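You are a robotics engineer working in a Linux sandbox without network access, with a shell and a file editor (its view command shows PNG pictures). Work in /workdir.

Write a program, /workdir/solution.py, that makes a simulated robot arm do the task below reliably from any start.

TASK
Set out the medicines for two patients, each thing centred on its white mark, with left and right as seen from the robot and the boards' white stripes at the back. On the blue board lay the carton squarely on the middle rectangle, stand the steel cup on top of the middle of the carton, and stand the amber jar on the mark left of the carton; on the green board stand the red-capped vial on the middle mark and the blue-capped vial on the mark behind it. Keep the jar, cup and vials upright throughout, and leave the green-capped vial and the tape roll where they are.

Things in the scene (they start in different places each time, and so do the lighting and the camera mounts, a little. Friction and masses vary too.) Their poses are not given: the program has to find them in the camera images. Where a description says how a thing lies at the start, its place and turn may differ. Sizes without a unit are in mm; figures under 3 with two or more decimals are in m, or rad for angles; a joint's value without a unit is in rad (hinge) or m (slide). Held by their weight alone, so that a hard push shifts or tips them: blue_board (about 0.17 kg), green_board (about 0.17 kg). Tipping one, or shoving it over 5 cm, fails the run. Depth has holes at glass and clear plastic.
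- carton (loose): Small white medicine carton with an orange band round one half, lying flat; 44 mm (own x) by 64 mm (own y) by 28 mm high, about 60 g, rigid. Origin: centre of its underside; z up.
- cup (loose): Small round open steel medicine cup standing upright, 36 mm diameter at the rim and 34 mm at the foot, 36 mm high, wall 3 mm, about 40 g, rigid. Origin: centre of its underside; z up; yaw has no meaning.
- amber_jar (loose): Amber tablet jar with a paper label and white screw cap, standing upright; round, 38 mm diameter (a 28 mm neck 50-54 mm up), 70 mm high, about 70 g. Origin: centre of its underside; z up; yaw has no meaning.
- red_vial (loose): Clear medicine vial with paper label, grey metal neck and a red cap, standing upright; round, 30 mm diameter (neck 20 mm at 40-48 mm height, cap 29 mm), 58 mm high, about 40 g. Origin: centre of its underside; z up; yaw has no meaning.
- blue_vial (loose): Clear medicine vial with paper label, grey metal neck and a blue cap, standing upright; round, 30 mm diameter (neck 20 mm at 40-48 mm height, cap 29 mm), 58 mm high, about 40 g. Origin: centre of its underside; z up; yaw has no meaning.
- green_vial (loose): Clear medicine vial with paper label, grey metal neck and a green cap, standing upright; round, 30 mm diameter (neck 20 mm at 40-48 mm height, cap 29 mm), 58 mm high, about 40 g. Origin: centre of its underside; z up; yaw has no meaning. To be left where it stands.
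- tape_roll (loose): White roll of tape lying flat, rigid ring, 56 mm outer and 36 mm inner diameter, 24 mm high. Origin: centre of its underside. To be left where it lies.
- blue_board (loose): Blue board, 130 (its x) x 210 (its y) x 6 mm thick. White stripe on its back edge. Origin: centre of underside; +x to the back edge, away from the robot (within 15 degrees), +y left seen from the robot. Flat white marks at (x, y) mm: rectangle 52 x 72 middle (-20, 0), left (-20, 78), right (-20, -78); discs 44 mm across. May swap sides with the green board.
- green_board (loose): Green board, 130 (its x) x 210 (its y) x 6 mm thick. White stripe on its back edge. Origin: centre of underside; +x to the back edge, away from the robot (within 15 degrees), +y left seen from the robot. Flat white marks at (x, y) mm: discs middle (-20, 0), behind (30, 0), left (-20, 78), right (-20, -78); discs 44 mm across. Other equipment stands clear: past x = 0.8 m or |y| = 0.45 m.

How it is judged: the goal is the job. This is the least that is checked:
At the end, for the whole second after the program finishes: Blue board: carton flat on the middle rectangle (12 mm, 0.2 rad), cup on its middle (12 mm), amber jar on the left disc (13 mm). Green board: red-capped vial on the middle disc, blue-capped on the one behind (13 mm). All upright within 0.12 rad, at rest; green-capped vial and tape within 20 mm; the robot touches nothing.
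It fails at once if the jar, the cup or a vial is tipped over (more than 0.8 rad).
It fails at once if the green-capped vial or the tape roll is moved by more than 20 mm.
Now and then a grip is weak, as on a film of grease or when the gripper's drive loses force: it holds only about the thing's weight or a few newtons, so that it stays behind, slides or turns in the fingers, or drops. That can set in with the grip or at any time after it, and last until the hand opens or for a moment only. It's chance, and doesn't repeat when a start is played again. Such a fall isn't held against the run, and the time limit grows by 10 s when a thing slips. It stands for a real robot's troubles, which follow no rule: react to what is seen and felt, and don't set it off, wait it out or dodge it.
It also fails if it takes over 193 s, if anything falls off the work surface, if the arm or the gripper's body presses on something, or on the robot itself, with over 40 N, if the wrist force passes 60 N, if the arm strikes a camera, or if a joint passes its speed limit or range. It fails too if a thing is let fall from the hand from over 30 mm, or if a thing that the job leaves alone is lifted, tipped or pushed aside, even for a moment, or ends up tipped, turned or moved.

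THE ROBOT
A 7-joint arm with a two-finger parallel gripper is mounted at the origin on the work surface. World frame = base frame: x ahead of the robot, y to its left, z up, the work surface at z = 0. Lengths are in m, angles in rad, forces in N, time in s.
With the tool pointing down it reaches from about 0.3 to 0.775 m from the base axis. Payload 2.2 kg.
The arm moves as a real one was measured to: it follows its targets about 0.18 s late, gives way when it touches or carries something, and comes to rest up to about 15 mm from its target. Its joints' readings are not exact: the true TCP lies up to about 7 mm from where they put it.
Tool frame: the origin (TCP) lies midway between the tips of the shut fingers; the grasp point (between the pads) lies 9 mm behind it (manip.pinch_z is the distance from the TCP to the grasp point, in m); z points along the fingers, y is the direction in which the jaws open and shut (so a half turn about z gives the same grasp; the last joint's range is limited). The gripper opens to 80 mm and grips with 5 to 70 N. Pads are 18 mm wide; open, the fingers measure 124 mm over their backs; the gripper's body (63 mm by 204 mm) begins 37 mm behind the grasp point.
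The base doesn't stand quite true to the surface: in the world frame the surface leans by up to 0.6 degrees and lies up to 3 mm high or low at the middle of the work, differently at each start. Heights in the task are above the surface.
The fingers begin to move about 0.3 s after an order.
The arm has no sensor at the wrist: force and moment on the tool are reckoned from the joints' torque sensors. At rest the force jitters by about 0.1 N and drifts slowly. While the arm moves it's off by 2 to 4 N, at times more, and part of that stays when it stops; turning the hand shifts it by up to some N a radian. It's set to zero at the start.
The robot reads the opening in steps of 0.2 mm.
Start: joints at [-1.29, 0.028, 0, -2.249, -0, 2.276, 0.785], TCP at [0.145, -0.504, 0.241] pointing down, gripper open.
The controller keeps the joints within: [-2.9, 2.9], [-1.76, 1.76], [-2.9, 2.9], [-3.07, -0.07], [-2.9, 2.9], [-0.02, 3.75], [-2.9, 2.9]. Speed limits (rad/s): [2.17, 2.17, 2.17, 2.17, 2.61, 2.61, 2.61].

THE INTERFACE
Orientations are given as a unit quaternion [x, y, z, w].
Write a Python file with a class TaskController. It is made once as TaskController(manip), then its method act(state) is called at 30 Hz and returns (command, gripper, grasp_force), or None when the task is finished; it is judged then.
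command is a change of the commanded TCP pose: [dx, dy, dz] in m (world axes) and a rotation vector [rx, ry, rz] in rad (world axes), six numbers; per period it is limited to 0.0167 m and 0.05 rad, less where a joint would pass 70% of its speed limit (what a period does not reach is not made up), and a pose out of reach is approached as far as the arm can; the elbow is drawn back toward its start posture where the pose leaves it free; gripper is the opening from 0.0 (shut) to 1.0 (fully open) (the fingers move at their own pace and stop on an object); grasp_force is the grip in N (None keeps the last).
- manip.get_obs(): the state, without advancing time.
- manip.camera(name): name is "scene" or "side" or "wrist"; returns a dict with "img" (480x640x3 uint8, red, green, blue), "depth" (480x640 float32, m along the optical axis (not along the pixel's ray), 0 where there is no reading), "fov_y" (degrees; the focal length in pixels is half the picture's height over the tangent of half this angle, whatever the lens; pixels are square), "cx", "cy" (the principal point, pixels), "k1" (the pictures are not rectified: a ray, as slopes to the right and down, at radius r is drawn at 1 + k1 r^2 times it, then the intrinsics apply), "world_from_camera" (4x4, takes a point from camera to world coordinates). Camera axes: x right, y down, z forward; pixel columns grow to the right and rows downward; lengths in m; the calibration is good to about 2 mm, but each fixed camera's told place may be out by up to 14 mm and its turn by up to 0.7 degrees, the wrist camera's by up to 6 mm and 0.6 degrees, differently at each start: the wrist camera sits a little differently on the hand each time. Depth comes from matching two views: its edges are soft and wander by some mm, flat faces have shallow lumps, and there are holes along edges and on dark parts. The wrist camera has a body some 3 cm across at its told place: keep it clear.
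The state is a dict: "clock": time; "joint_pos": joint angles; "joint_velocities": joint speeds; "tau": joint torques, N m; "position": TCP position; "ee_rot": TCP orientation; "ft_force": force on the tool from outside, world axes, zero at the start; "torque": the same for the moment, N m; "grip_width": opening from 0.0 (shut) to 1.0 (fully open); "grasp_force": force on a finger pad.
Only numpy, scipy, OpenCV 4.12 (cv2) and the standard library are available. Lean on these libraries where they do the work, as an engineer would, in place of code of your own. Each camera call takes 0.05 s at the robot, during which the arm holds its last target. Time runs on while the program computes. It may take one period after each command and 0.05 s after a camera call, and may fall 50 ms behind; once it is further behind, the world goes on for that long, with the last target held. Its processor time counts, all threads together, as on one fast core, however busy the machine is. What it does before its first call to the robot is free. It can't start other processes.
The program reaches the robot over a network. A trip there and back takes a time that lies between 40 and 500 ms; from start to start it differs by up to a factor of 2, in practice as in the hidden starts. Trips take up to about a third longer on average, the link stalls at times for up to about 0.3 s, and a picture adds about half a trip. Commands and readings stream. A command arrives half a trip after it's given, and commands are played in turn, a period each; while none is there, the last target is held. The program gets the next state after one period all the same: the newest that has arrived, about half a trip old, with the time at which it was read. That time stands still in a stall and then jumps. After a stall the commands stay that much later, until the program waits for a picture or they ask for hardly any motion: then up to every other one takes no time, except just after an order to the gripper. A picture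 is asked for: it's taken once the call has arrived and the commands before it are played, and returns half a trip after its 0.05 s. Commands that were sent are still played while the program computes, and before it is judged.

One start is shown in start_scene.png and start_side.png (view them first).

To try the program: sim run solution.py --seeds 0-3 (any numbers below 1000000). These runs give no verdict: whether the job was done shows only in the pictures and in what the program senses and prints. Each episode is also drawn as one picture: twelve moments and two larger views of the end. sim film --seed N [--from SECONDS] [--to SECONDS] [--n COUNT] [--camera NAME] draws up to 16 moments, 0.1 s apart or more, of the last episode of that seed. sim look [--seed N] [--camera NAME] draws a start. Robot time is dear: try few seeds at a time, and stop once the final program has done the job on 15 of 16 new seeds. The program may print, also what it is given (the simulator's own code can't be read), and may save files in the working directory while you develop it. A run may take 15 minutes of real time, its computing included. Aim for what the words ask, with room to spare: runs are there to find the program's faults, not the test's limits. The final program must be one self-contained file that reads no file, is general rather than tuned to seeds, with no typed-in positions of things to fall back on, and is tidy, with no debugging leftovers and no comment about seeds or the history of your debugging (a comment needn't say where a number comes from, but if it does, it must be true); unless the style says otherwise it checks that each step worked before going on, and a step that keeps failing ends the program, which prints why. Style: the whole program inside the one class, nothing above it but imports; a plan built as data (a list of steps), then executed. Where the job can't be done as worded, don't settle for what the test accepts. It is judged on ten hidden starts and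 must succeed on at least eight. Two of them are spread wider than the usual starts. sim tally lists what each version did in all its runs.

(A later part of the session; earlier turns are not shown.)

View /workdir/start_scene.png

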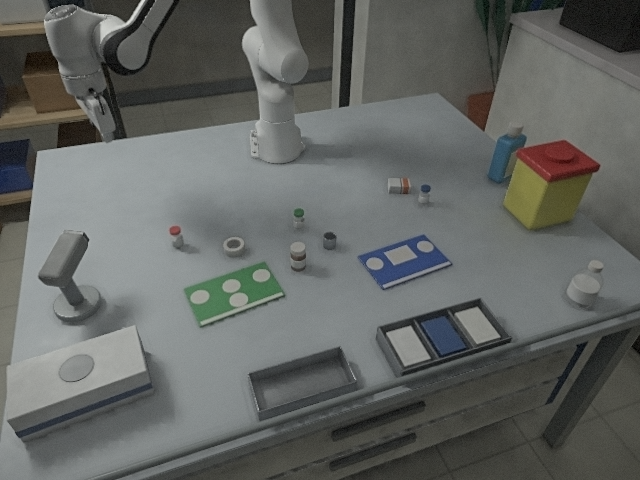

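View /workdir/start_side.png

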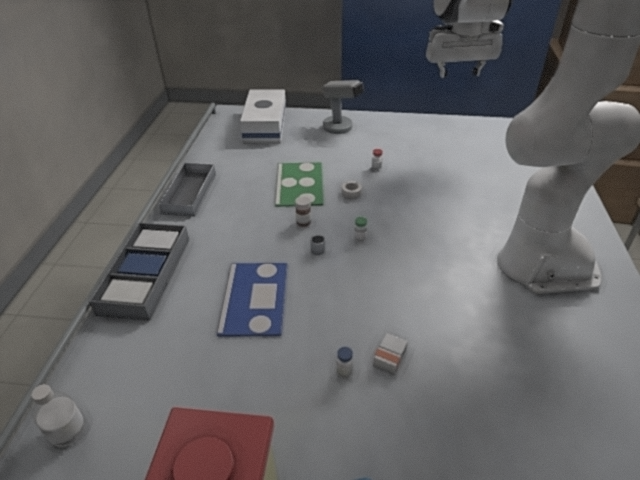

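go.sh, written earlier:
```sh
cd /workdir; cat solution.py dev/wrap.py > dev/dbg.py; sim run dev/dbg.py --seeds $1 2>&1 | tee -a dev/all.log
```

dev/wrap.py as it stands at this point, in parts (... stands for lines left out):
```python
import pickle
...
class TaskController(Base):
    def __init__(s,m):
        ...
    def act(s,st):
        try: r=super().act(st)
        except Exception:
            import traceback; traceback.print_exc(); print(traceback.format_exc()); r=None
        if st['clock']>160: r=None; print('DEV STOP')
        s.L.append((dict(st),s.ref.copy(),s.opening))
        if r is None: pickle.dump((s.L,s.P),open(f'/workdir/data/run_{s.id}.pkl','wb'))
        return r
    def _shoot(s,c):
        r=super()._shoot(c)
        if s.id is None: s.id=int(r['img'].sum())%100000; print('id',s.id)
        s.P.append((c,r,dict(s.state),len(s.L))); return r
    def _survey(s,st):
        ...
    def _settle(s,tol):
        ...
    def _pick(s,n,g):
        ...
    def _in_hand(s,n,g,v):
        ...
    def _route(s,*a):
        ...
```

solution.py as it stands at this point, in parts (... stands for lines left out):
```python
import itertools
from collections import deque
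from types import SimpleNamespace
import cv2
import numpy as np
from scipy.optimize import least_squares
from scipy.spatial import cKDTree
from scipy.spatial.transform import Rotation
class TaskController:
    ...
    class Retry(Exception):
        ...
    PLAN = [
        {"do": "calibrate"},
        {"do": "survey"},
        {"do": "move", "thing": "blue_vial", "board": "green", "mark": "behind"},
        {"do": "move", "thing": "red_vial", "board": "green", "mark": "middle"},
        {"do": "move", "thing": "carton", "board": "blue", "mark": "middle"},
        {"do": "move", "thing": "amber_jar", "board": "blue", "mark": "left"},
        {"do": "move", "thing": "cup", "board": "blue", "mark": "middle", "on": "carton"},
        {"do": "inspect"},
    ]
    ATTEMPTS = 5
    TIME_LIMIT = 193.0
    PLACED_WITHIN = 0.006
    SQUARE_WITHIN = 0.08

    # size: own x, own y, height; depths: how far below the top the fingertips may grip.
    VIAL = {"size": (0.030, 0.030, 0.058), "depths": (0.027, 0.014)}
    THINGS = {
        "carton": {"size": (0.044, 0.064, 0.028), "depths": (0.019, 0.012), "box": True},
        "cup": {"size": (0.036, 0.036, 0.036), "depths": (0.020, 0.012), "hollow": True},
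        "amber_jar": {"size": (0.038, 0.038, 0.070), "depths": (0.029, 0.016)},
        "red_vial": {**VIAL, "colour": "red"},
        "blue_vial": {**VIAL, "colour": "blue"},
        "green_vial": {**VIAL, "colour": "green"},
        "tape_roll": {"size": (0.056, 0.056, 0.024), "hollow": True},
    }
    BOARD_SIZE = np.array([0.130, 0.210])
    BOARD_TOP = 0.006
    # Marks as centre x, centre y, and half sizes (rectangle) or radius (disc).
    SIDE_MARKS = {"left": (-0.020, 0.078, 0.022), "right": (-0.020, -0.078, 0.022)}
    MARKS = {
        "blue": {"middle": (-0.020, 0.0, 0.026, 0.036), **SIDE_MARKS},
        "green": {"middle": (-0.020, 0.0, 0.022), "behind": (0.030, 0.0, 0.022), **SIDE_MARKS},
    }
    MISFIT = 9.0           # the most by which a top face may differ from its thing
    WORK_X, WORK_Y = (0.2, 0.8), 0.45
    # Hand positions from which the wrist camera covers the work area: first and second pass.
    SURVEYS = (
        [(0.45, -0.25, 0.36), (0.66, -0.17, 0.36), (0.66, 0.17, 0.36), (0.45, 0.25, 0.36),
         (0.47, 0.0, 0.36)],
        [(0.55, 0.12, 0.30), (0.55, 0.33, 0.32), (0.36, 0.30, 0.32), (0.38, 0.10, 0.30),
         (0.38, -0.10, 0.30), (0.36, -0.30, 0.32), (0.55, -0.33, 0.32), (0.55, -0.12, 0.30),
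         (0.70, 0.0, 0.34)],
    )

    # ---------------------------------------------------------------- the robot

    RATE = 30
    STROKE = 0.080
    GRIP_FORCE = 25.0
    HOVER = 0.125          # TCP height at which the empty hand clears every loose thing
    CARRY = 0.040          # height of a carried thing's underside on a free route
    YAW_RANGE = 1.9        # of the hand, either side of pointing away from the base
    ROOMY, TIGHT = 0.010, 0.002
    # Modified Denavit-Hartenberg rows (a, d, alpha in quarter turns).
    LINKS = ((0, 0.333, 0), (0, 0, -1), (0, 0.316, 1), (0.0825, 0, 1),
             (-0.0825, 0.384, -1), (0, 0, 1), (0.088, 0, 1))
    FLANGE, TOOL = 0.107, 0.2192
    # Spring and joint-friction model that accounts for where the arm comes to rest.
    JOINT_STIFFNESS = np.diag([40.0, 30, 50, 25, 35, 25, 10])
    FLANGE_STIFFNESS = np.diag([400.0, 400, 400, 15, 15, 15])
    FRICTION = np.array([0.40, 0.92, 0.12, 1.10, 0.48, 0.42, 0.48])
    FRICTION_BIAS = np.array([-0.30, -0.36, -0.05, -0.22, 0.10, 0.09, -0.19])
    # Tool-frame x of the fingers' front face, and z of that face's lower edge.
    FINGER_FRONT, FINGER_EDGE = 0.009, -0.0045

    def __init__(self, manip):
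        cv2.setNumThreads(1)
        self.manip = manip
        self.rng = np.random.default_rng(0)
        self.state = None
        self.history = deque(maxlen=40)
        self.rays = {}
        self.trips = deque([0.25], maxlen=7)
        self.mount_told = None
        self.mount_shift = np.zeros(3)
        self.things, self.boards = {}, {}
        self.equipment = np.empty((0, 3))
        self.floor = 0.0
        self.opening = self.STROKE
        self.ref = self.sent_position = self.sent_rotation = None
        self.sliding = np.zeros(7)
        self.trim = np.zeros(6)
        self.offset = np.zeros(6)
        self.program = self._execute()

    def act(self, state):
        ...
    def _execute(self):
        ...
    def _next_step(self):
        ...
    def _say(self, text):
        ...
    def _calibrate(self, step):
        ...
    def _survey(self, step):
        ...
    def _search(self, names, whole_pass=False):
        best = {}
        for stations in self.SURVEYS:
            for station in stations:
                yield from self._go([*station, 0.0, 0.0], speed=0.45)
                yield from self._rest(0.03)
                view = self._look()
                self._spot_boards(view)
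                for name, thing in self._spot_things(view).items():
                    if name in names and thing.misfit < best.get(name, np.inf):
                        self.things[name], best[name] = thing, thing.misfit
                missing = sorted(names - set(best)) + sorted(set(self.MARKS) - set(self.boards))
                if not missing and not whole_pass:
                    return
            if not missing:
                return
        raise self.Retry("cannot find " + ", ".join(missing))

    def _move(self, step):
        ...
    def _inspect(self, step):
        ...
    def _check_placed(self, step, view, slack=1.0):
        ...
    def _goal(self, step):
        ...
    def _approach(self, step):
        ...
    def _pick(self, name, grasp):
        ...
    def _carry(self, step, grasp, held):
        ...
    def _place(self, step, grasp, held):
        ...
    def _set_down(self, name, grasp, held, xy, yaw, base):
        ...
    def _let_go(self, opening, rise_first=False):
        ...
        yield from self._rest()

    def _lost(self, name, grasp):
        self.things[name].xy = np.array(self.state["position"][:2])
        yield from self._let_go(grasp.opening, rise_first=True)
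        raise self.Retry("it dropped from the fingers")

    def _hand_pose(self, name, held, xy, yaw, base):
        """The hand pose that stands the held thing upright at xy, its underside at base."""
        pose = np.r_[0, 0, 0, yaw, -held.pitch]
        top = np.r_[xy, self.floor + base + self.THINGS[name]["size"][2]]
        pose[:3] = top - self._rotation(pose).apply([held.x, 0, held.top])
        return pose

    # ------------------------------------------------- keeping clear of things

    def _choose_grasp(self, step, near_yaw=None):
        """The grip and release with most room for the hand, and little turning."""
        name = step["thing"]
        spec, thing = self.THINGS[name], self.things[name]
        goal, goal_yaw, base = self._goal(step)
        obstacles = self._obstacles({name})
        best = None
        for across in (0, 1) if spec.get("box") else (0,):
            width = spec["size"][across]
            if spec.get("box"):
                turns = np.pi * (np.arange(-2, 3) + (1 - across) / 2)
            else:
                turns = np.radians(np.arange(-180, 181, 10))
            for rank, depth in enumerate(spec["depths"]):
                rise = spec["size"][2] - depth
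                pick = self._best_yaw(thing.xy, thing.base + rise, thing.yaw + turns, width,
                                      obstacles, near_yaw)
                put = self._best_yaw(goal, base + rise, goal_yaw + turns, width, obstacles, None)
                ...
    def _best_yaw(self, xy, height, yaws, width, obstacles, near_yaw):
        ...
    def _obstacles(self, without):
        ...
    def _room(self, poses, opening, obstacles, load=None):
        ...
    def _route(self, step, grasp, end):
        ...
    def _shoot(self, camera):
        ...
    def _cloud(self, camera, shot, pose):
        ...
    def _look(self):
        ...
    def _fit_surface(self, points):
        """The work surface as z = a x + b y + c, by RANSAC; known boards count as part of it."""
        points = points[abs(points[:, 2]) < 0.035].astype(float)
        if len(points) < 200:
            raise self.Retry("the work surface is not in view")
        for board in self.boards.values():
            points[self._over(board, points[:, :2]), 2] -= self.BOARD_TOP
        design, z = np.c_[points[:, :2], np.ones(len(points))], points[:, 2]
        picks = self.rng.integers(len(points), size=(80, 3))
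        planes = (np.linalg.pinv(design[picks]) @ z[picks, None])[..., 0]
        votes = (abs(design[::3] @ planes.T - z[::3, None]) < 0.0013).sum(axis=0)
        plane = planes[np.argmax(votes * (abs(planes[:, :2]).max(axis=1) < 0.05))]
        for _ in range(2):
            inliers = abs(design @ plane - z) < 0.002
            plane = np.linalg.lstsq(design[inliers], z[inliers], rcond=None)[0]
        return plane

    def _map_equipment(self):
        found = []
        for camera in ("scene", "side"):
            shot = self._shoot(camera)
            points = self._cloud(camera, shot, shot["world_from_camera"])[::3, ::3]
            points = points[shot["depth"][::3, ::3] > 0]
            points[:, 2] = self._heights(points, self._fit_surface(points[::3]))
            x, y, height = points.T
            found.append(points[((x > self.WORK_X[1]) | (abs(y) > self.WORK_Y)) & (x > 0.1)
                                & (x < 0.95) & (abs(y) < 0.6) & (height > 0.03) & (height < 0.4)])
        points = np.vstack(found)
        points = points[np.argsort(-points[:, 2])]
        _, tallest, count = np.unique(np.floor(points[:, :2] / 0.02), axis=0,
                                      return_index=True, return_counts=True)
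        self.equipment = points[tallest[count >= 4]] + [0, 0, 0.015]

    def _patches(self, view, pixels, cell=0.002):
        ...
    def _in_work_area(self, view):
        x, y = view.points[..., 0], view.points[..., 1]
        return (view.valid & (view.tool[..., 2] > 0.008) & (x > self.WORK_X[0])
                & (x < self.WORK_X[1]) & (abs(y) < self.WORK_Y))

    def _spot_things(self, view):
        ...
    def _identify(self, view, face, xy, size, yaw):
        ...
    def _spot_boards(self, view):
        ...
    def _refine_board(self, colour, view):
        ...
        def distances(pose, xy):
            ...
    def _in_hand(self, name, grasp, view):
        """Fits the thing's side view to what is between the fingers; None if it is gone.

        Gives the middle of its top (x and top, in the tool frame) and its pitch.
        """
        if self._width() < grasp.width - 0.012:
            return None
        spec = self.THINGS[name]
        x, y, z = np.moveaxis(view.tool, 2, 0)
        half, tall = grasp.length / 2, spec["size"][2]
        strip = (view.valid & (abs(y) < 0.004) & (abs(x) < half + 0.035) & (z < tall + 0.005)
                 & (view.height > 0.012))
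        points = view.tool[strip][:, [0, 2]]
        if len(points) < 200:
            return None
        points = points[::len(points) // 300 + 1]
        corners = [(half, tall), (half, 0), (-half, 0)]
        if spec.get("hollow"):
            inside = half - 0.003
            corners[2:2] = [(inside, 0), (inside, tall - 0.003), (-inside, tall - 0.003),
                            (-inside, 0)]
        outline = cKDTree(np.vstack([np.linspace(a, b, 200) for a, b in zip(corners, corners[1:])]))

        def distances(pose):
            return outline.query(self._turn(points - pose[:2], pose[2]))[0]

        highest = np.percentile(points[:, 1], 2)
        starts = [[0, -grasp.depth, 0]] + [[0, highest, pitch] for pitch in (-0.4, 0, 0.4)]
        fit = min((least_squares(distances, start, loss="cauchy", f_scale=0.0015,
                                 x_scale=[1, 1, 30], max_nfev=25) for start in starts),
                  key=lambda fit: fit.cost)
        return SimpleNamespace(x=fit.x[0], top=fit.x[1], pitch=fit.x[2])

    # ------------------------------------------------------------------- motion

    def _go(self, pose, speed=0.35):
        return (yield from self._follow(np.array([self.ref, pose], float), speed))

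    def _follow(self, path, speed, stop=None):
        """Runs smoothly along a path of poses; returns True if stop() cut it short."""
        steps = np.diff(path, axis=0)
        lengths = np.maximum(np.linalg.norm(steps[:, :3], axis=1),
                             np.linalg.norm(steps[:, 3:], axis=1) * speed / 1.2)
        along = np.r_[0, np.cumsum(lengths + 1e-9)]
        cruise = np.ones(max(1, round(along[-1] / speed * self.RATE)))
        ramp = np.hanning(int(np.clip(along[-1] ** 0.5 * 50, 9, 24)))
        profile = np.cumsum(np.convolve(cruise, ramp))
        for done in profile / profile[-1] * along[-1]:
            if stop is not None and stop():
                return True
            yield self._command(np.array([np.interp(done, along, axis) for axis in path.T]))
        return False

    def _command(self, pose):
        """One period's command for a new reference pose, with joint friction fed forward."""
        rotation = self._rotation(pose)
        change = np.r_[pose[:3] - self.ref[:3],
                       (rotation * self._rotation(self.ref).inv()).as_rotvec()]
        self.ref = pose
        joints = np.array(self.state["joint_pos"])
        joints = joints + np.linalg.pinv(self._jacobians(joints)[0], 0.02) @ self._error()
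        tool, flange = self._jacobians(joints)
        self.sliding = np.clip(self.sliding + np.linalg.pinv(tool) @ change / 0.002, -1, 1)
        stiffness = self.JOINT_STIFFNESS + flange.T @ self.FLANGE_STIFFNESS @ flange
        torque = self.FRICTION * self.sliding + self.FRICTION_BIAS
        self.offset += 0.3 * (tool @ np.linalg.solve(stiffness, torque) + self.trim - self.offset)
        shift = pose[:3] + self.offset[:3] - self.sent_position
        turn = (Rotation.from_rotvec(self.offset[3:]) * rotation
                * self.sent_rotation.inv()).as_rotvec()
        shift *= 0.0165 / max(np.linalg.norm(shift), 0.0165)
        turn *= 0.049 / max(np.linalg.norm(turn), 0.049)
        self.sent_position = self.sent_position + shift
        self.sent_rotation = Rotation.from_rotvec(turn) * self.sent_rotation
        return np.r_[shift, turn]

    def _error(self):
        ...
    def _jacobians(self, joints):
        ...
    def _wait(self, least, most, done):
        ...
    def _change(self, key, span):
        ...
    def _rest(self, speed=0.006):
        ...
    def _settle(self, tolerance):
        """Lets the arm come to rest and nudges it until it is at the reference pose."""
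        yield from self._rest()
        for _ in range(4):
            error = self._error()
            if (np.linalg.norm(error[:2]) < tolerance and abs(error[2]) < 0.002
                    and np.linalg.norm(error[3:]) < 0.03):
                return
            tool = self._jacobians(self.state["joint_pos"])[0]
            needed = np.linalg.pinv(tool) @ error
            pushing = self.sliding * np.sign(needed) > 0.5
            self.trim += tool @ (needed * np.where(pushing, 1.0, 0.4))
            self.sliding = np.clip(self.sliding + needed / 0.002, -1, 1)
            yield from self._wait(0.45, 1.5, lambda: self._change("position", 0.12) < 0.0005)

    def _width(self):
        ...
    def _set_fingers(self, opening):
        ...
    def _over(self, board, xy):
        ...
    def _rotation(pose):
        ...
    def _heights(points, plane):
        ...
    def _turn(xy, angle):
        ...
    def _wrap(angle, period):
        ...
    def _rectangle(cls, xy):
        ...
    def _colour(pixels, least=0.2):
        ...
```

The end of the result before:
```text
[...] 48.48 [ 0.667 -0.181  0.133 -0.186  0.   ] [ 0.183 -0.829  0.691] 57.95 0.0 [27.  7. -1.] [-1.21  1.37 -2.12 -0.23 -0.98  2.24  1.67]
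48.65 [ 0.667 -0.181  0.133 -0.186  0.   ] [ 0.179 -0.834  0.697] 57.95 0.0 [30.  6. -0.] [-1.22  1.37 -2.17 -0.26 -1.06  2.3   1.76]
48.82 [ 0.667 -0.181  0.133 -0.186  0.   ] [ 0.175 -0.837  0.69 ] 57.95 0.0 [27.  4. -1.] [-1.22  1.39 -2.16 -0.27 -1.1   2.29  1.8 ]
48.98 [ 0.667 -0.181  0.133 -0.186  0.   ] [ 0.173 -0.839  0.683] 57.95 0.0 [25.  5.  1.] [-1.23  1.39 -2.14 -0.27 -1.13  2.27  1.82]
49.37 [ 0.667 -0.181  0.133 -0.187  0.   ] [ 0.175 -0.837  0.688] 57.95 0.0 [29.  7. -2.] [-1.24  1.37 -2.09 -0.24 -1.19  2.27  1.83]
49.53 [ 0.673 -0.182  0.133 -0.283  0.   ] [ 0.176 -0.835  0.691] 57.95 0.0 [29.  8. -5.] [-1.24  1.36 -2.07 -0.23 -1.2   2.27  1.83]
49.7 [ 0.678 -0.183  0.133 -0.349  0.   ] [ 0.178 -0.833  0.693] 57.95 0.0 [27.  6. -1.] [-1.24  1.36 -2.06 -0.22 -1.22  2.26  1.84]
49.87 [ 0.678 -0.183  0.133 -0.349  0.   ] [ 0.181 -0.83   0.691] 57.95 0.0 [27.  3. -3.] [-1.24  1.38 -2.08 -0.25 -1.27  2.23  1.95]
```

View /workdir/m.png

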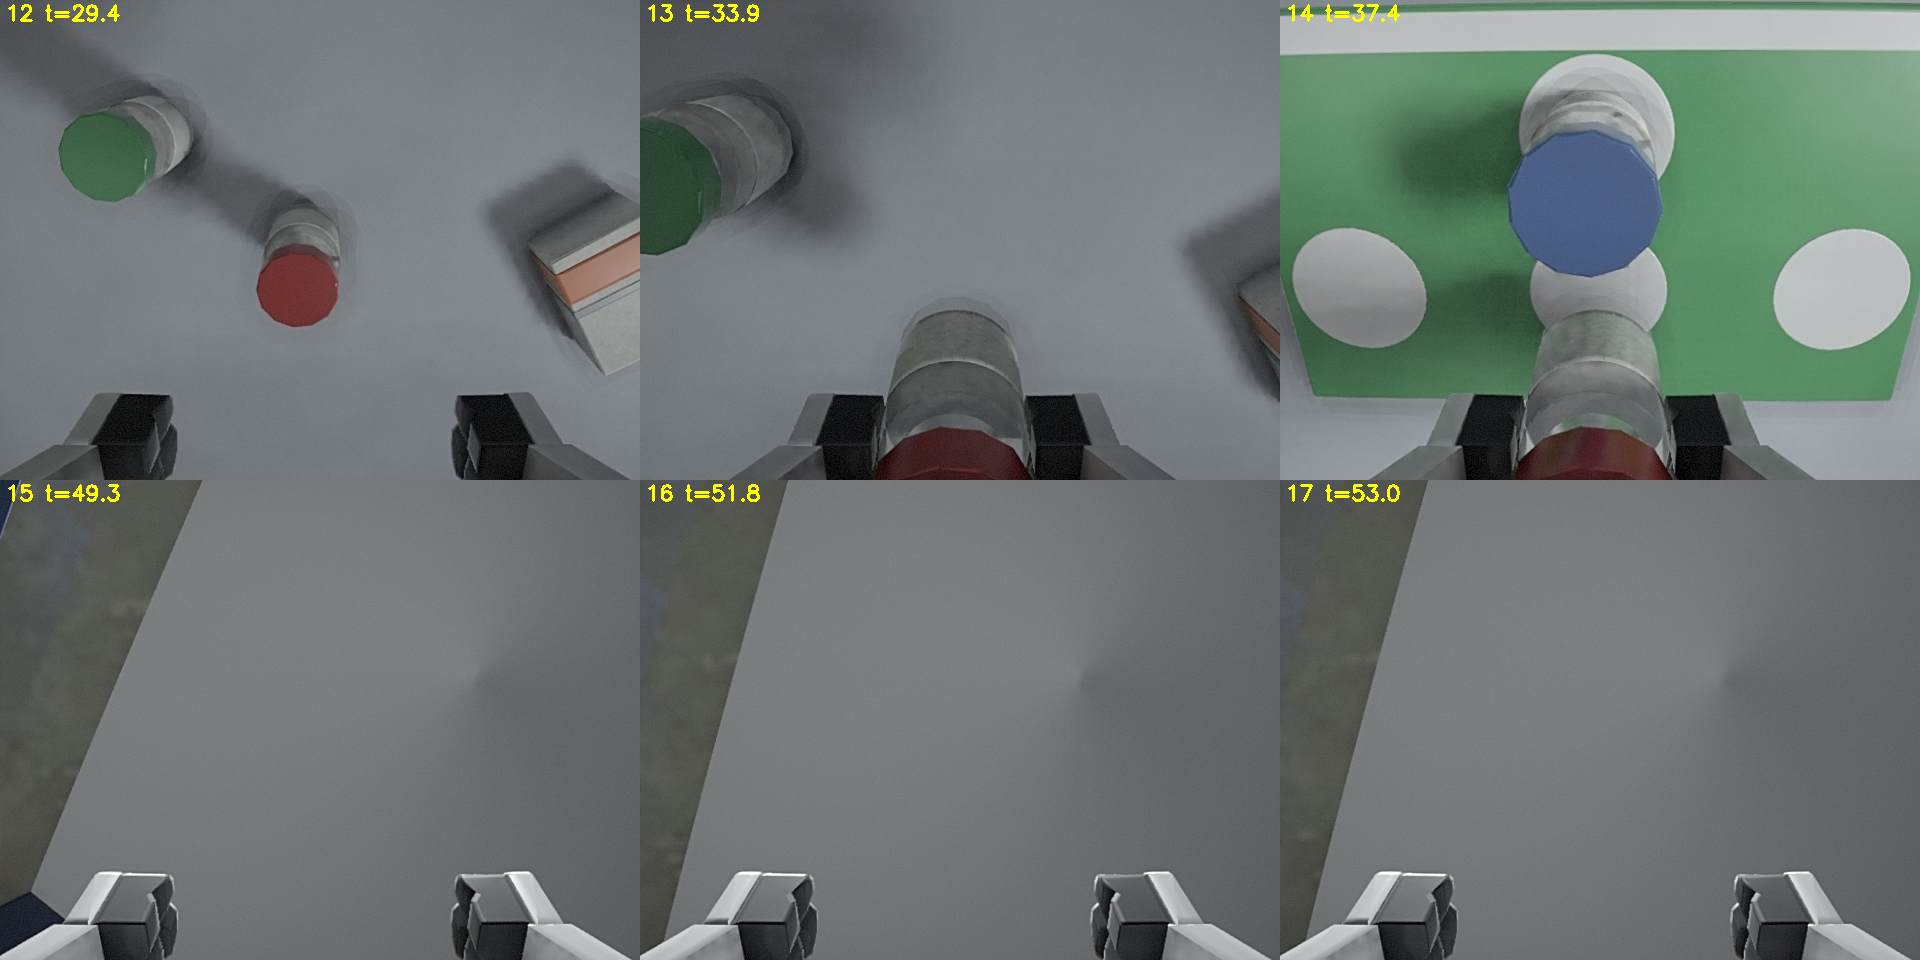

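```bash
cd /workdir; rm data/run_1144.pkl data/run_78081.pkl data/run_88616.pkl; cat > dev/ih.py <<'E'
import sys,pickle,numpy as np,cv2;sys.path.insert(0,'.')
from solution import TaskController as T
class M:
    def camera(s,n): return s.c
    def get_obs(s): return s.o
L,P=pickle.load(open('data/run_54314.pkl','rb'))
m=M();t=T(m);m.c,m.o=P[0][1:3];t.state=m.o;t._rest=lambda *a:iter(());list(t._calibrate(None))
ims=[]
for i in (9,10,13,14):
    m.c,m.o=P[i][1:3];v=t._look();p=v.tool[v.valid&(abs(v.tool[...,1])<.004)]*1e3
    im=np.full((700,450,3),255,np.uint8)
    for g in range(-40,100,10):
        cv2.line(im,(0,220+g*6),(450,220+g*6),(200,200,200) if g else (0,0,255));cv2.line(im,(100+g*6,0),(100+g*6,700),(200,200,200) if g else (0,0,255))
    for q in p: cv2.circle(im,(int(100+q[0]*6),int(220+q[2]*6)),0,(0,0,0))
    ims.append(im)
cv2.imwrite('m.png',np.hstack(ims))
E
python3 dev/ih.py
```

View /workdir/m.png

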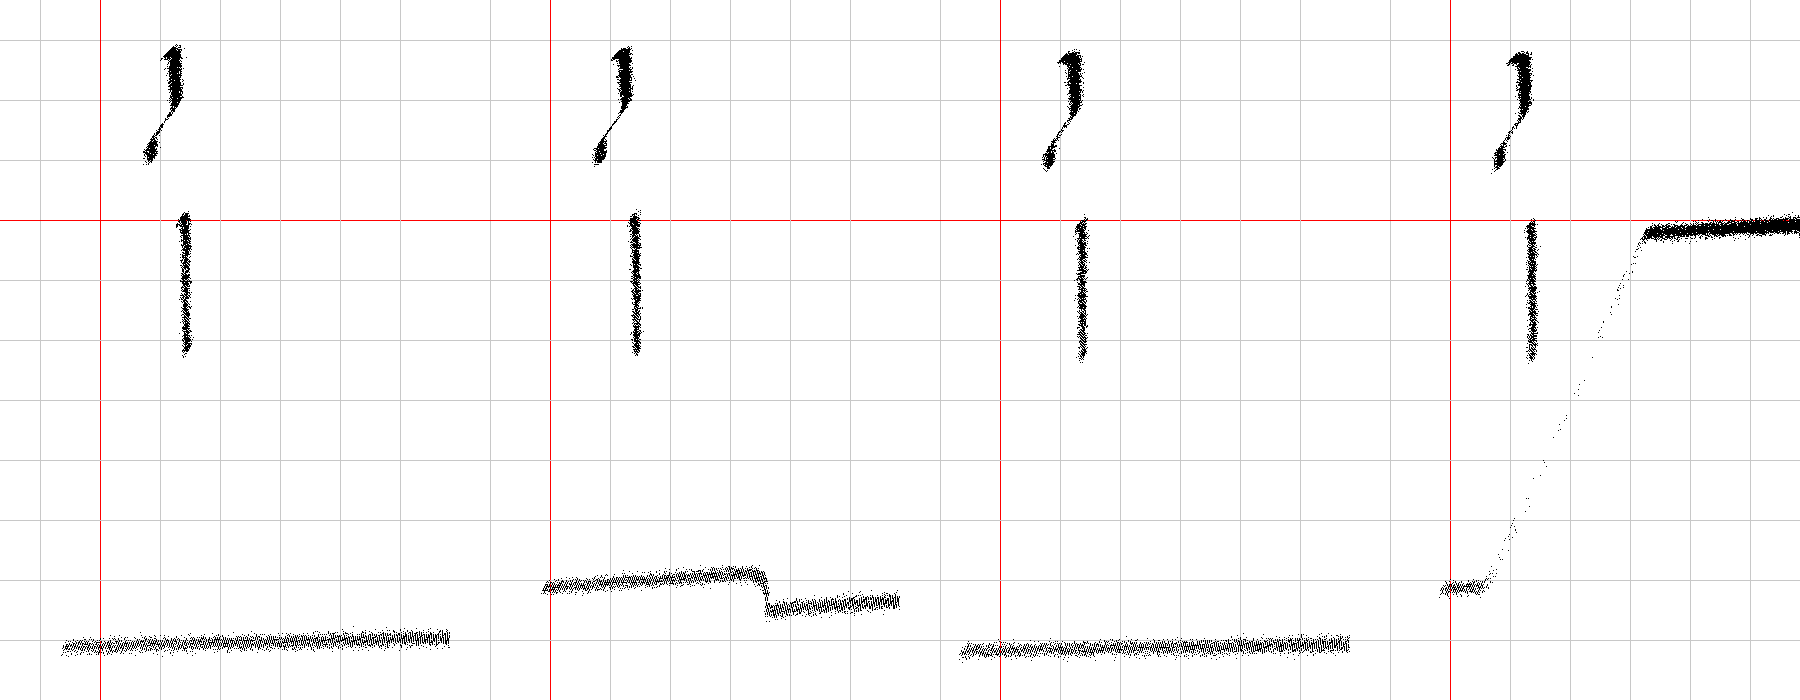

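```bash
cd /workdir; python3 - <<'E'
s=open('solution.py').read()
def rep(a,b,n=1):
    global s
    assert s.count(a)>=1,a
    s=s.replace(a,b)
def between(a,b,new):
    global s
    i=s.index(a);j=s.index(b,i);s=s[:i]+new+s[j:]
rep('''    # size: own x, own y, height; depths: how far below the top the fingertips may grip.
    VIAL = {"size": (0.030, 0.030, 0.058), "depths": (0.027, 0.014)}''','''    # size: own x, own y, height. depths: how far below the top the fingertips may grip.
    # side: the outline from the bottom up, as (radius, distance below the top).
    VIAL = {"size": (0.030, 0.030, 0.058), "depths": (0.027, 0.014),
            "side": ((0.015, 0.058), (0.015, 0.018), (0.010, 0.018), (0.010, 0.010),
                     (0.014, 0.010), (0.014, 0), (-0.014, 0))}''')
rep('''"depths": (0.020, 0.012), "hollow": True},''','''"depths": (0.020, 0.012), "hollow": True,
                "side": ((0.017, 0.036), (0.018, 0), (0.015, 0), (0.014, 0.033),
                         (-0.014, 0.033), (-0.015, 0), (-0.018, 0))},''')
rep('''"depths": (0.029, 0.016)},''','''"depths": (0.029, 0.016),
                      "side": ((0.019, 0.070), (0.019, 0.020), (0.014, 0.020), (0.014, 0.016),
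                               (0.0185, 0.016), (0.0185, 0), (-0.0185, 0))},''')
between("    WORK_X, WORK_Y","    # ---------------------------------------------------------------- the robot",'''    WORK_X, WORK_Y = (0.15, 0.8), 0.45
    # Hand positions from which the wrist camera covers the work area: first and second pass.
    SURVEYS = (
        [(0.38, -0.29, 0.36), (0.60, -0.27, 0.36), (0.60, 0.0, 0.36), (0.60, 0.27, 0.36),
         (0.38, 0.29, 0.36), (0.40, 0.0, 0.36)],
        [(0.34, 0.15, 0.32), (0.28, 0.36, 0.32), (0.49, 0.36, 0.32), (0.52, 0.14, 0.32),
         (0.52, -0.14, 0.32), (0.49, -0.36, 0.32), (0.28, -0.36, 0.32), (0.34, -0.15, 0.32)],
    )
    SURVEY_PITCH = 0.3     # makes the wrist camera look straight down

''')
rep("    ROOMY, TIGHT","    MOST_PITCH = 0.35\n    WRIST_REACH = 0.705    # from the shoulder, with the elbow still a little bent\n    ROOMY, TIGHT")
rep("    FLANGE, TOOL","    JOINT_SPEEDS = np.array([2.17, 2.17, 2.17, 2.17, 2.61, 2.61, 2.61])\n    FLANGE, TOOL")
rep("[*station, 0.0, 0.0], speed=0.45","[*station, 0.0, self.SURVEY_PITCH], speed=0.45")
rep('''        return (view.valid & (view.tool[..., 2] > 0.008) & (x > self.WORK_X[0])
                & (x < self.WORK_X[1]) & (abs(y) < self.WORK_Y))''','''        return (view.valid & (view.tool[..., 2] > 0.008) & (x > self.WORK_X[0])
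                & (x < self.WORK_X[1] + 0.05) & (abs(y) < self.WORK_Y + 0.06))''')
rep('''            raise self.Retry("the work surface is not in view")''','''            return np.array([0.0, 0.0, self.floor])''')
rep('''        points = points[np.argsort(-points[:, 2])]
''','''        loose = cKDTree([thing.xy for thing in self.things.values()]).query(points[:, :2])[0]
        points = points[(loose > 0.05) | (points[:, 2] > 0.085)]
        points = points[np.argsort(-points[:, 2])]
''')
between("        if self._width() < grasp.width - 0.012:","    # ------------------------------------------------------------------- motion",'''        if self._width() < grasp.width - 0.012:
            return None
        spec = self.THINGS[name]
        x, y, z = np.moveaxis(view.tool, 2, 0)
        half, tall = grasp.length / 2, spec["size"][2]
        strip = (view.valid & (abs(y) < 0.004) & (abs(x) < half + 0.030) & (z < tall + 0.005)
                 & (view.height > 0.012))
        world, height = view.points[strip], view.height[strip]
        own = np.ones(len(world), bool)
        for other, thing in self.things.items():
            size = np.array(self.THINGS[other]["size"])
            if other != name:
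                beside = abs(self._turn(world[:, :2] - thing.xy, -thing.yaw)) - size[:2] / 2
                own &= (beside.max(axis=1) > 0.007) | (height > thing.base + size[2] + 0.005)
        cells, count = np.unique(np.round(view.tool[strip][own][:, [0, 2]] / 0.0007), axis=0,
                                 return_counts=True)
        points = cells[count >= 3] * 0.0007
        as_gripped = [0.0, -grasp.depth, 0.0]
        if len(points) < 20:
            return SimpleNamespace(x=0.0, top=-grasp.depth, pitch=0.0)
        corners = spec.get("side", ((half, tall), (half, 0), (-half, 0)))
        outline = cKDTree(np.vstack([np.linspace(a, b, 200) for a, b in zip(corners, corners[1:])]))

        def distances(pose):
            return outline.query(self._turn(points - pose[:2], pose[2]))[0]

        highest = np.percentile(points[:, 1], 2)
        starts = [as_gripped] + [[0.0, highest, pitch] for pitch in (-0.4, 0.0, 0.4)]
        fits = [least_squares(distances, start, loss="cauchy", f_scale=0.0015,
                              x_scale=[1, 1, 30], max_nfev=25) for start in starts]
        x, top, pitch = min(fits, key=lambda fit: fit.cost * (1 + abs(fit.x[2]))).x
        return SimpleNamespace(x=x, top=top, pitch=pitch) if top < 0.002 else None

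''')
between("    def _hand_pose","    # ------------------------------------------------- keeping",'''    def _hand_pose(self, name, held, xy, yaw, base):
        """The hand pose that stands the held thing at xy, as upright as the arm's reach allows."""
        spec = self.THINGS[name]
        tall = spec["size"][2]
        foot = [held.x + tall * np.sin(held.pitch), 0, held.top + tall * np.cos(held.pitch)]
        for share in (1.0, 0.75, 0.5, 0.25, 0.0):
            pitch = -share * np.clip(held.pitch, -self.MOST_PITCH, self.MOST_PITCH)
            pose = np.r_[0, 0, 0, yaw, pitch]
            low_edge = spec["size"][1] / 2 * abs(np.sin(held.pitch + pitch))
            pose[:3] = np.r_[xy, self.floor + base + low_edge] - self._rotation(pose).apply(foot)
            if self._reachable(pose):
                break
        return pose

    def _reachable(self, pose):
        fingers = self._rotation(pose).apply([0, 0, 1])
        last_joint = pose[:3] - self.TOOL * fingers - [0, 0, self.LINKS[0][1]]
        across = last_joint - (last_joint @ fingers) * fingers
        return np.hypot(np.linalg.norm(across) - self.LINKS[6][0],
                        last_joint @ fingers) < self.WRIST_REACH

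''')
between("        for done in profile","    def _command",'''        profile *= along[-1] / profile[-1]
        tick, pace = 0.0, 1.0
        while tick < len(profile) - 1:
            if stop is not None and stop():
                return True
            tick += pace
            done = np.interp(tick, np.arange(len(profile)), profile)
            yield self._command(np.array([np.interp(done, along, axis) for axis in path.T]))
            pace = min(1.0, pace * np.clip(0.5 / max(self.joint_load, 1e-6), 0.7, 1.1))
        return False

''')
rep('''        self.sliding = np.clip(self.sliding + np.linalg.pinv(tool) @ change / 0.002, -1, 1)
''','''        joint_change = np.linalg.pinv(tool, 0.02) @ change
        self.joint_load = np.max(abs(joint_change) * self.RATE / self.JOINT_SPEEDS)
        self.sliding = np.clip(self.sliding + joint_change / 0.002, -1, 1)
''')
rep("        self.trim = np.zeros(6)\n","        self.joint_load = 0.0\n        self.trim = np.zeros(6)\n")
rep('''            self.trim += tool @ (needed * np.where(pushing, 1.0, 0.4))
''','''            nudge = tool @ (needed * np.where(pushing, 1.0, 0.4))
            self.trim = np.clip(self.trim + nudge, -self.MOST_TRIM, self.MOST_TRIM)
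''')
rep("    # Tool-frame x of","    MOST_TRIM = np.array([0.015, 0.015, 0.010, 0.05, 0.05, 0.05])\n    # Tool-frame x of")
open('solution.py','w').write(s)

s=open('dev/wrap.py').read()
rep("s.P.append((c,r,dict(s.state),len(s.L))); return r","s.P.append((c,r,dict(s.state),len(s.L))); return r")
rep("if r is None: pickle.dump((s.L,s.P),open(f'/workdir/data/run_{s.id}.pkl','wb'))","""if r is None:
            P=[(c,{**x,'img':cv2.imencode('.jpg',x['img'],[1,95])[1],'depth':(np.clip(x['depth'],0,3)*2e4).astype(np.uint16)},o,k) for c,x,o,k in s.P[:80]]
            pickle.dump((s.L,P),open(f'/workdir/data/run_{s.id}.pkl','wb'))""")
rep("st['clock']>160","st['clock']>188")
open('dev/wrap.py','w').write(s)
E
cat > dev/ld.py <<'E'
import pickle,cv2,numpy as np
np.set_printoptions(precision=3,suppress=True,linewidth=200)
def load(i):
    L,P=pickle.load(open(f'/workdir/data/run_{i}.pkl','rb'))
    for c,x,o,k in P:
        if x['img'].ndim<3: x['img']=cv2.imdecode(x['img'],1);x['depth']=(x['depth']/2e4).astype(np.float32)
    return L,P
E
sed -i "s#^L,P=pickle.*#from ld import *;L,P=load(sys.argv[1])#" dev/pv.py
time bash dev/go.sh 12-17 | grep -v settle
```

```text
seed 12: ran (98.64 s, 0.93 s of it while the program computed)
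  peaks (forces smoothed over 0.04 s; joint_speed as a share of its limit): {'wrist_N': 3.46, 'joint_speed': 0.53}
  printed:
    id 54314
    [  13.3 s] shift [-1.7311 -0.2587  3.0273] trip 0.22 eq 253 cup[ 0.533 -0.098] amber_jar[ 0.451 -0.225] blue_vial[ 0.4  -0.14] carton[0.502 0.005] red_vial[0.429 0.12 ] green_vial[0.426 0.204] tape_roll[0.362 0.354] green[ 0.7   -0.188] blue[0.667 0.212]
    [  15.5 s] pick blue_vial pic 9 room=0.017 yaw=-0.349 place_yaw=-0.188 opening=0.058 release=0.058 width=0.030 depth=0.027
    [  19.7 s]   in hand pic 10 w 29.1 f 25.0 x -1.7 top -27.3 pitch 0.017
    [  22.9 s]   in hand pic 11 w 29.1 f 25.0 x -1.8 top -27.2 pitch 0.019
    [  28.2 s] blue_vial is in place, 1.8 mm and 0.00 rad off
    [  30.9 s] pick red_vial pic 13 room=0.017 yaw=0.698 place_yaw=-0.189 opening=0.058 release=0.058 width=0.030 depth=0.027
    [  35.5 s]   in hand pic 14 w 28.9 f 25.0 x -0.9 top -26.7 pitch -0.001
    [  39.1 s]   in hand pic 15 w 28.9 f 25.0 x -0.9 top -26.8 pitch -0.003
    [  44.4 s] red_vial is in place, 0.7 mm and 0.00 rad off
    [  47.0 s] pick carton pic 17 room=0.017 yaw=1.237 place_yaw=1.382 opening=0.072 release=0.072 width=0.044 depth=0.019
    [  51.4 s]   in hand pic 18 w 43.4 f 24.9 x 1.4 top -18.7 pitch 0.000
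    [  54.0 s]   in hand pic 19 w 43.4 f 25.0 x 1.3 top -15.2 pitch -0.009
    [  59.3 s] carton is in place, 0.1 mm and 0.00 rad off
    [  62.4 s] pick amber_jar pic 21 room=0.017 yaw=-0.524 place_yaw=0.861 opening=0.066 release=0.066 width=0.038 depth=0.029
    [  66.9 s]   in hand pic 22 w 37.1 f 24.9 x -1.3 top -29.2 pitch 0.028
    [  66.9 s]   HIGH route
    [  72.5 s]   in hand pic 23 w 37.1 f 24.9 x -1.3 top -29.1 pitch 0.029
    [  77.8 s] amber_jar is in place, 0.1 mm and 0.00 rad off
    [  80.5 s] pick cup pic 25 room=0.016 yaw=-0.175 place_yaw=0.509 opening=0.064 release=0.064 width=0.036 depth=0.020
    [  84.9 s]   in hand pic 26 w 35.6 f 24.9 x -0.7 top -21.1 pitch 0.008
    [  88.0 s]   in hand pic 27 w 35.6 f 24.9 x -0.7 top -20.2 pitch 0.007
    [  92.5 s] cup is in place, 2.8 mm and 0.00 rad off
    [  94.4 s] carton is in place, 0.8 mm and 0.00 rad off
    [  94.4 s] amber_jar is in place, 1.9 mm and 0.00 rad off
    [  94.4 s] cup is in place, 3.0 mm and 0.00 rad off
    [  97.1 s] blue_vial is in place, 1.7 mm and 0.00 rad off
    [  97.1 s] red_vial is in place, 0.6 mm and 0.00 rad off
    [  97.1 s] the medicines are set out
seed 13: ran (102.22 s, 0.87 s of it while the program computed)
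  peaks (forces smoothed over 0.04 s; joint_speed as a share of its limit): {'wrist_N': 3.69, 'joint_speed': 0.46}
  printed:
    id 78081
    [  13.3 s] shift [ 0.8982 -3.3558  1.7538] trip 0.22 eq 251 red_vial[ 0.48  -0.372] tape_roll[ 0.451 -0.04 ] carton[ 0.427 -0.168] cup[ 0.384 -0.274] green_vial[0.441 0.39 ] blue_vial[0.382 0.335] amber_jar[0.437 0.046] blue[ 0.631 -0.216] green[0.563 0.265]
    [  16.0 s] pick blue_vial pic 9 room=0.017 yaw=0.698 place_yaw=0.400 opening=0.058 release=0.058 width=0.030 depth=0.027
    [  20.1 s]   in hand pic 10 w 29.1 f 25.0 x -3.1 top -26.3 pitch 0.018
    [  23.1 s]   in hand pic 11 w 29.1 f 25.0 x -3.2 top -26.3 pitch 0.022
    [  28.6 s] blue_vial is in place, 1.4 mm and 0.00 rad off
    [  32.0 s] pick red_vial pic 13 room=0.017 yaw=-0.698 place_yaw=0.403 opening=0.058 release=0.058 width=0.030 depth=0.027
    [  36.3 s]   in hand pic 14 w 29.1 f 25.0 x -2.2 top -26.2 pitch 0.010
    [  41.0 s]   in hand pic 15 w 29.1 f 25.0 x -2.3 top -26.4 pitch 0.009
    [  46.5 s] red_vial is in place, 2.3 mm and 0.00 rad off
    [  49.9 s] pick carton pic 17 room=0.017 yaw=-1.814 place_yaw=-1.805 opening=0.072 release=0.072 width=0.044 depth=0.019
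    [  54.3 s]   in hand pic 18 w 43.4 f 25.0 x -2.9 top -19.6 pitch 0.011
    [  56.5 s]   in hand pic 19 w 43.4 f 25.0 x -2.9 top -19.4 pitch 0.013
    [  63.3 s] carton is in place, 1.5 mm and 0.01 rad off
    [  66.6 s] pick amber_jar pic 21 room=0.017 yaw=0.175 place_yaw=0.648 opening=0.066 release=0.066 width=0.038 depth=0.029
    [  73.4 s]   in hand pic 22 w 37.1 f 25.0 x -2.6 top -29.3 pitch 0.015
    [  76.1 s]   in hand pic 23 w 37.1 f 25.0 x -2.5 top -29.2 pitch 0.014
    [  81.4 s] amber_jar is in place, 1.1 mm and 0.00 rad off
    [  84.0 s] pick cup pic 25 room=0.016 yaw=-0.698 place_yaw=-0.924 opening=0.064 release=0.064 width=0.036 depth=0.020
    [  88.4 s]   in hand pic 26 w 35.4 f 25.0 x -3.3 top -19.4 pitch 0.019
    [  90.9 s]   in hand pic 27 w 35.4 f 25.0 x -3.2 top -19.2 pitch 0.015
    [  95.9 s] cup is in place, 2.0 mm and 0.00 rad off
    [  97.8 s] carton is in place, 0.4 mm and 0.00 rad off
    [  97.8 s] amber_jar is in place, 1.3 mm and 0.00 rad off
    [  97.8 s] cup is in place, 1.4 mm and 0.00 rad off
    [ 100.7 s] blue_vial is in place, 1.9 mm and 0.00 rad off
    [ 100.7 s] red_vial is in place, 2.2 mm and 0.00 rad off
    [ 100.7 s] the medicines are set out
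seed 14: ran (98.02 s, 0.92 s of it while the program computed)
  peaks (forces smoothed over 0.04 s; joint_speed as a share of its limit): {'wrist_N': 3.22, 'joint_speed': 0.54}
  printed:
    id 31843
    [  14.1 s] shift [ 2.975  -2.1087  0.7759] trip 0.27 eq 243 cup[ 0.491 -0.304] amber_jar[ 0.404 -0.151] carton[ 0.336 -0.402] green_vial[0.49  0.353] red_vial[0.486 0.193] blue_vial[0.411 0.296] tape_roll[0.432 0.001] blue[ 0.686 -0.209] green[0.677 0.271]
    [  16.7 s] pick blue_vial pic 9 room=0.017 yaw=0.698 place_yaw=0.288 opening=0.058 release=0.058 width=0.030 depth=0.027
    [  21.1 s]   in hand pic 10 w 29.1 f 25.0 x -2.7 top -25.9 pitch 0.014
    [  24.1 s]   in hand pic 11 w 29.1 f 25.0 x -2.7 top -25.8 pitch 0.015
    [  29.7 s] blue_vial is in place, 1.2 mm and 0.00 rad off
    [  31.9 s] pick red_vial pic 13 room=0.017 yaw=0.349 place_yaw=0.461 opening=0.058 release=0.058 width=0.030 depth=0.027
    [  36.3 s]   in hand pic 14 w 28.9 f 25.0 x -2.6 top -25.1 pitch 0.008
    [  38.7 s]   in hand pic 15 w 28.9 f 25.0 x -2.6 top -25.3 pitch 0.014
    [  44.4 s] red_vial is in place, 0.9 mm and 0.00 rad off
    [  48.2 s] pick carton pic 17 room=0.017 yaw=-1.217 place_yaw=-1.656 opening=0.072 release=0.072 width=0.044 depth=0.019
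    [  52.7 s]   in hand pic 18 w 43.4 f 25.0 x -1.0 top -19.0 pitch 0.019
    [  56.2 s]   in hand pic 19 w 43.4 f 25.0 x -0.9 top -19.0 pitch 0.017
    [  62.2 s] carton is in place, 0.5 mm and 0.01 rad off
    [  64.8 s] pick amber_jar pic 21 room=0.017 yaw=-0.349 place_yaw=-1.128 opening=0.066 release=0.066 width=0.038 depth=0.029
    [  69.9 s]   in hand pic 22 w 37.1 f 25.0 x -3.5 top -27.9 pitch 0.021
    [  72.7 s]   in hand pic 23 w 37.1 f 25.0 x -3.5 top -27.9 pitch 0.019
    [  77.6 s] amber_jar is in place, 0.7 mm and 0.00 rad off
    [  79.9 s] pick cup pic 25 room=0.016 yaw=-0.524 place_yaw=-0.778 opening=0.064 release=0.064 width=0.036 depth=0.020
    [  84.4 s]   in hand pic 26 w 35.6 f 25.0 x -4.4 top -18.5 pitch 0.024
    [  86.8 s]   in hand pic 27 w 35.6 f 25.0 x -4.3 top -18.6 pitch 0.019
    [  91.4 s] cup is in place, 3.3 mm and 0.00 rad off
    [  93.4 s] carton is in place, 0.9 mm and 0.00 rad off
    [  93.4 s] amber_jar is in place, 0.9 mm and 0.00 rad off
    [  93.4 s] cup is in place, 2.9 mm and 0.00 rad off
    [  96.5 s] blue_vial is in place, 2.1 mm and 0.00 rad off
    [  96.5 s] red_vial is in place, 0.4 mm and 0.00 rad off
    [  96.5 s] the medicines are set out
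seed 15: ran (100.35 s, 0.68 s of it while the program computed)
  peaks (forces smoothed over 0.04 s; joint_speed as a share of its limit): {'wrist_N': 4.23, 'joint_speed': 0.52}
  printed:
    id 44772
    [  13.6 s] shift [-0.8378  4.5678  2.679 ] trip 0.22 eq 254 amber_jar[ 0.452 -0.153] green_vial[ 0.399 -0.09 ] carton[ 0.391 -0.247] blue_vial[0.562 0.033] cup[0.537 0.437] red_vial[0.49  0.173] tape_roll[0.42  0.232] blue[ 0.594 -0.201] green[0.672 0.208]
    [  16.0 s] pick blue_vial pic 9 room=0.017 yaw=0.000 place_yaw=0.331 opening=0.058 release=0.058 width=0.030 depth=0.027
    [  20.2 s]   in hand pic 10 w 29.1 f 25.0 x -1.0 top -27.3 pitch 0.009
    [  22.7 s]   in hand pic 11 w 29.1 f 25.0 x -1.0 top -27.8 pitch 0.006
    [  28.1 s] blue_vial is in place, 2.3 mm and 0.00 rad off
    [  30.2 s] pick red_vial pic 13 room=0.017 yaw=0.349 place_yaw=0.329 opening=0.058 release=0.058 width=0.030 depth=0.027
    [  34.5 s]   in hand pic 14 w 28.9 f 25.0 x -1.6 top -26.7 pitch -0.000
    [  36.6 s]   in hand pic 15 w 28.9 f 25.0 x -1.7 top -26.6 pitch 0.004
    [  42.8 s] red_vial is in place, 1.2 mm and 0.00 rad off
    [  45.5 s] pick amber_jar pic 17 room=0.017 yaw=-0.349 place_yaw=-0.127 opening=0.066 release=0.066 width=0.038 depth=0.029
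    [  50.4 s]   in hand pic 18 w 37.1 f 25.0 x -0.9 top -29.6 pitch 0.008
    [  52.2 s]   in hand pic 19 w 37.1 f 25.0 x -0.9 top -29.7 pitch 0.009
    [  58.4 s] amber_jar is in place, 0.4 mm and 0.00 rad off
    [  61.4 s] pick carton pic 21 room=0.017 yaw=-2.010 place_yaw=-1.692 opening=0.072 release=0.072 width=0.044 depth=0.019
    [  65.8 s]   in hand pic 22 w 43.4 f 25.0 x -2.6 top -18.9 pitch -0.017
    [  67.9 s]   in hand pic 23 w 43.4 f 25.0 x -2.6 top -18.8 pitch -0.013
    [  72.9 s] carton is in place, 1.7 mm and 0.01 rad off
    [  77.7 s] pick cup pic 25 room=0.016 yaw=1.745 place_yaw=-0.819 opening=0.064 release=0.064 width=0.036 depth=0.020
    [  82.8 s]   in hand pic 26 w 35.4 f 24.9 x 3.6 top -20.6 pitch -0.014
    [  82.8 s]   HIGH route
    [  88.5 s]   in hand pic 27 w 35.4 f 24.9 x 3.7 top -20.3 pitch -0.014
    [  94.2 s] cup is in place, 4.1 mm and 0.00 rad off
    [  96.1 s] carton is in place, 0.2 mm and 0.01 rad off
    [  96.1 s] amber_jar is in place, 1.4 mm and 0.00 rad off
    [  96.1 s] cup is in place, 3.6 mm and 0.00 rad off
    [  98.8 s] blue_vial is in place, 2.9 mm and 0.00 rad off
    [  98.8 s] red_vial is in place, 0.8 mm and 0.00 rad off
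    [  98.8 s] the medicines are set out
seed 16: ran (98.12 s, 0.79 s of it while the program computed)
  peaks (forces smoothed over 0.04 s; joint_speed as a share of its limit): {'wrist_N': 3.09, 'joint_speed': 0.49}
  printed:
    id 20483
    [  14.2 s] shift [3.4293 0.5566 2.5086] trip 0.28 eq 237 blue_vial[ 0.537 -0.146] red_vial[ 0.449 -0.323] green_vial[ 0.435 -0.252] amber_jar[ 0.48  -0.038] carton[0.457 0.158] tape_roll[0.41  0.255] cup[0.358 0.363] green[ 0.671 -0.195] blue[0.634 0.27 ]
    [  16.7 s] pick blue_vial pic 9 room=0.017 yaw=-0.349 place_yaw=-0.298 opening=0.058 release=0.058 width=0.030 depth=0.027
    [  21.1 s]   in hand pic 10 w 29.1 f 25.0 x -1.7 top -26.8 pitch 0.016
    [  23.5 s]   in hand pic 11 w 29.1 f 25.0 x -1.8 top -26.3 pitch 0.018
    [  28.6 s] blue_vial is in place, 1.5 mm and 0.00 rad off
    [  31.1 s] pick red_vial pic 13 room=0.017 yaw=-0.698 place_yaw=-0.292 opening=0.058 release=0.058 width=0.030 depth=0.027
    [  35.5 s]   in hand pic 14 w 29.1 f 25.0 x -1.1 top -25.7 pitch 0.014
    [  38.5 s]   in hand pic 15 w 29.1 f 25.0 x -1.1 top -25.7 pitch 0.015
    [  43.7 s] red_vial is in place, 2.6 mm and 0.00 rad off
    [  46.7 s] pick carton pic 17 room=0.017 yaw=1.409 place_yaw=1.802 opening=0.072 release=0.072 width=0.044 depth=0.019
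    [  51.3 s]   in hand pic 18 w 43.4 f 25.0 x 1.5 top -20.1 pitch -0.012
    [  53.6 s]   in hand pic 19 w 43.4 f 25.0 x 1.4 top -20.1 pitch -0.014
    [  59.5 s] carton is in place, 0.4 mm and 0.01 rad off
    [  62.6 s] pick amber_jar pic 21 room=0.017 yaw=0.000 place_yaw=1.284 opening=0.066 release=0.066 width=0.038 depth=0.029
    [  66.9 s]   in hand pic 22 w 37.1 f 24.9 x -1.8 top -30.0 pitch 0.010
    [  66.9 s]   HIGH route
    [  71.7 s]   in hand pic 23 w 37.1 f 24.9 x -1.9 top -29.4 pitch 0.012
    [  77.4 s] amber_jar is in place, 1.1 mm and 0.00 rad off
    [  79.6 s] pick cup pic 25 room=0.016 yaw=0.873 place_yaw=0.932 opening=0.064 release=0.064 width=0.036 depth=0.020
    [  84.2 s]   in hand pic 26 w 35.4 f 24.9 x -2.9 top -19.3 pitch 0.017
    [  87.0 s]   in hand pic 27 w 35.4 f 24.9 x -2.8 top -19.3 pitch 0.013
    [  91.6 s] cup is in place, 2.0 mm and 0.00 rad off
    [  93.6 s] carton is in place, 1.4 mm and 0.00 rad off
    [  93.6 s] amber_jar is in place, 1.6 mm and 0.00 rad off
    [  93.6 s] cup is in place, 2.3 mm and 0.00 rad off
    [  96.6 s] blue_vial is in place, 1.9 mm and 0.00 rad off
    [  96.6 s] red_vial is in place, 2.0 mm and 0.00 rad off
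    [  96.6 s] the medicines are set out
seed 17: ran (114.76 s, 1.07 s of it while the program computed)
  peaks (forces smoothed over 0.04 s; joint_speed as a share of its limit): {'wrist_N': 4.81, 'joint_speed': 0.5}
  printed:
    id 47599
    [  14.3 s] shift [-3.2916  0.4811  3.1146] trip 0.28 eq 253 blue_vial[ 0.428 -0.104] red_vial[ 0.408 -0.338] amber_jar[ 0.341 -0.269] carton[0.491 0.001] tape_roll[0.445 0.099] cup[0.399 0.264] green_vial[0.352 0.208] green[ 0.696 -0.186] blue[0.616 0.229]
    [  16.8 s] pick blue_vial pic 9 room=0.017 yaw=-0.175 place_yaw=-0.298 opening=0.058 release=0.058 width=0.030 depth=0.027
    [  21.2 s]   in hand pic 10 w 29.1 f 25.0 x -1.8 top -27.7 pitch 0.014
    [  24.3 s]   in hand pic 11 w 29.1 f 25.0 x -1.8 top -27.3 pitch 0.012
    [  30.0 s] blue_vial is in place, 1.0 mm and 0.00 rad off
    [  32.6 s] pick red_vial pic 13 room=0.017 yaw=-0.698 place_yaw=-0.292 opening=0.058 release=0.058 width=0.030 depth=0.027
    [  37.1 s]   in hand pic 14 w 28.4 f 25.0 x -0.7 top -19.9 pitch 0.009
    [  43.3 s] move red_vial: it slipped in the fingers and was put back
    [  44.4 s] pick red_vial pic 15 room=0.017 yaw=-0.698 place_yaw=-0.292 opening=0.058 release=0.058 width=0.030 depth=0.027
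    [  48.8 s]   in hand pic 16 w 28.9 f 25.0 x -3.1 top -26.2 pitch 0.002
    [  51.9 s]   in hand pic 17 w 28.9 f 25.0 x -3.1 top -26.0 pitch 0.003
    [  57.7 s] red_vial is in place, 0.8 mm and 0.00 rad off
    [  60.6 s] pick carton pic 19 room=0.017 yaw=1.441 place_yaw=1.641 opening=0.072 release=0.072 width=0.044 depth=0.019
    [  65.3 s]   in hand pic 20 w 43.4 f 25.0 x 2.0 top -18.9 pitch 0.000
    [  68.1 s]   in hand pic 21 w 43.4 f 25.0 x 1.9 top -18.9 pitch 0.004
    [  73.1 s] carton is in place, 2.6 mm and 0.01 rad off
    [  76.6 s] pick amber_jar pic 23 room=0.017 yaw=-0.698 place_yaw=0.946 opening=0.066 release=0.066 width=0.038 depth=0.029
    [  81.0 s]   in hand pic 24 w 37.1 f 25.0 x -2.6 top -28.9 pitch 0.015
    [  81.0 s]   HIGH route
    [  86.8 s]   in hand pic 25 w 37.1 f 25.0 x -2.7 top -29.0 pitch 0.018
    [  92.3 s] amber_jar is in place, 2.0 mm and 0.00 rad off
    [  94.3 s] pick cup pic 27 room=0.016 yaw=0.524 place_yaw=0.772 opening=0.064 release=0.064 width=0.036 depth=0.020
    [ 101.1 s]   in hand pic 28 w 34.7 f 25.0 x -2.3 top -20.2 pitch 0.022
    [ 103.6 s]   in hand pic 29 w 34.7 f 25.0 x -2.3 top -20.2 pitch 0.022
    [ 108.2 s] cup is in place, 1.5 mm and 0.00 rad off
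    [ 110.3 s] carton is in place, 2.7 mm and 0.00 rad off
    [ 110.3 s] amber_jar is in place, 3.1 mm and 0.00 rad off
    [ 110.3 s] cup is in place, 1.0 mm and 0.00 rad off
    [ 113.2 s] blue_vial is in place, 1.4 mm and 0.00 rad off
    [ 113.2 s] red_vial is in place, 0.6 mm and 0.00 rad off
    [ 113.2 s] the medicines are set out
seed 12 drawn, picture: /workdir/pics/film_15_12.png
seed 13 drawn, picture: /workdir/pics/film_15_13.png
seed 14 drawn, picture: /workdir/pics/film_15_14.png
seed 15 drawn, picture: /workdir/pics/film_15_15.png
seed 16 drawn, picture: /workdir/pics/film_15_16.png
seed 17 drawn, picture: /workdir/pics/film_15_17.png
6 run

real	4m35.814s
user	0m0.052s
sys	0m0.023s
```

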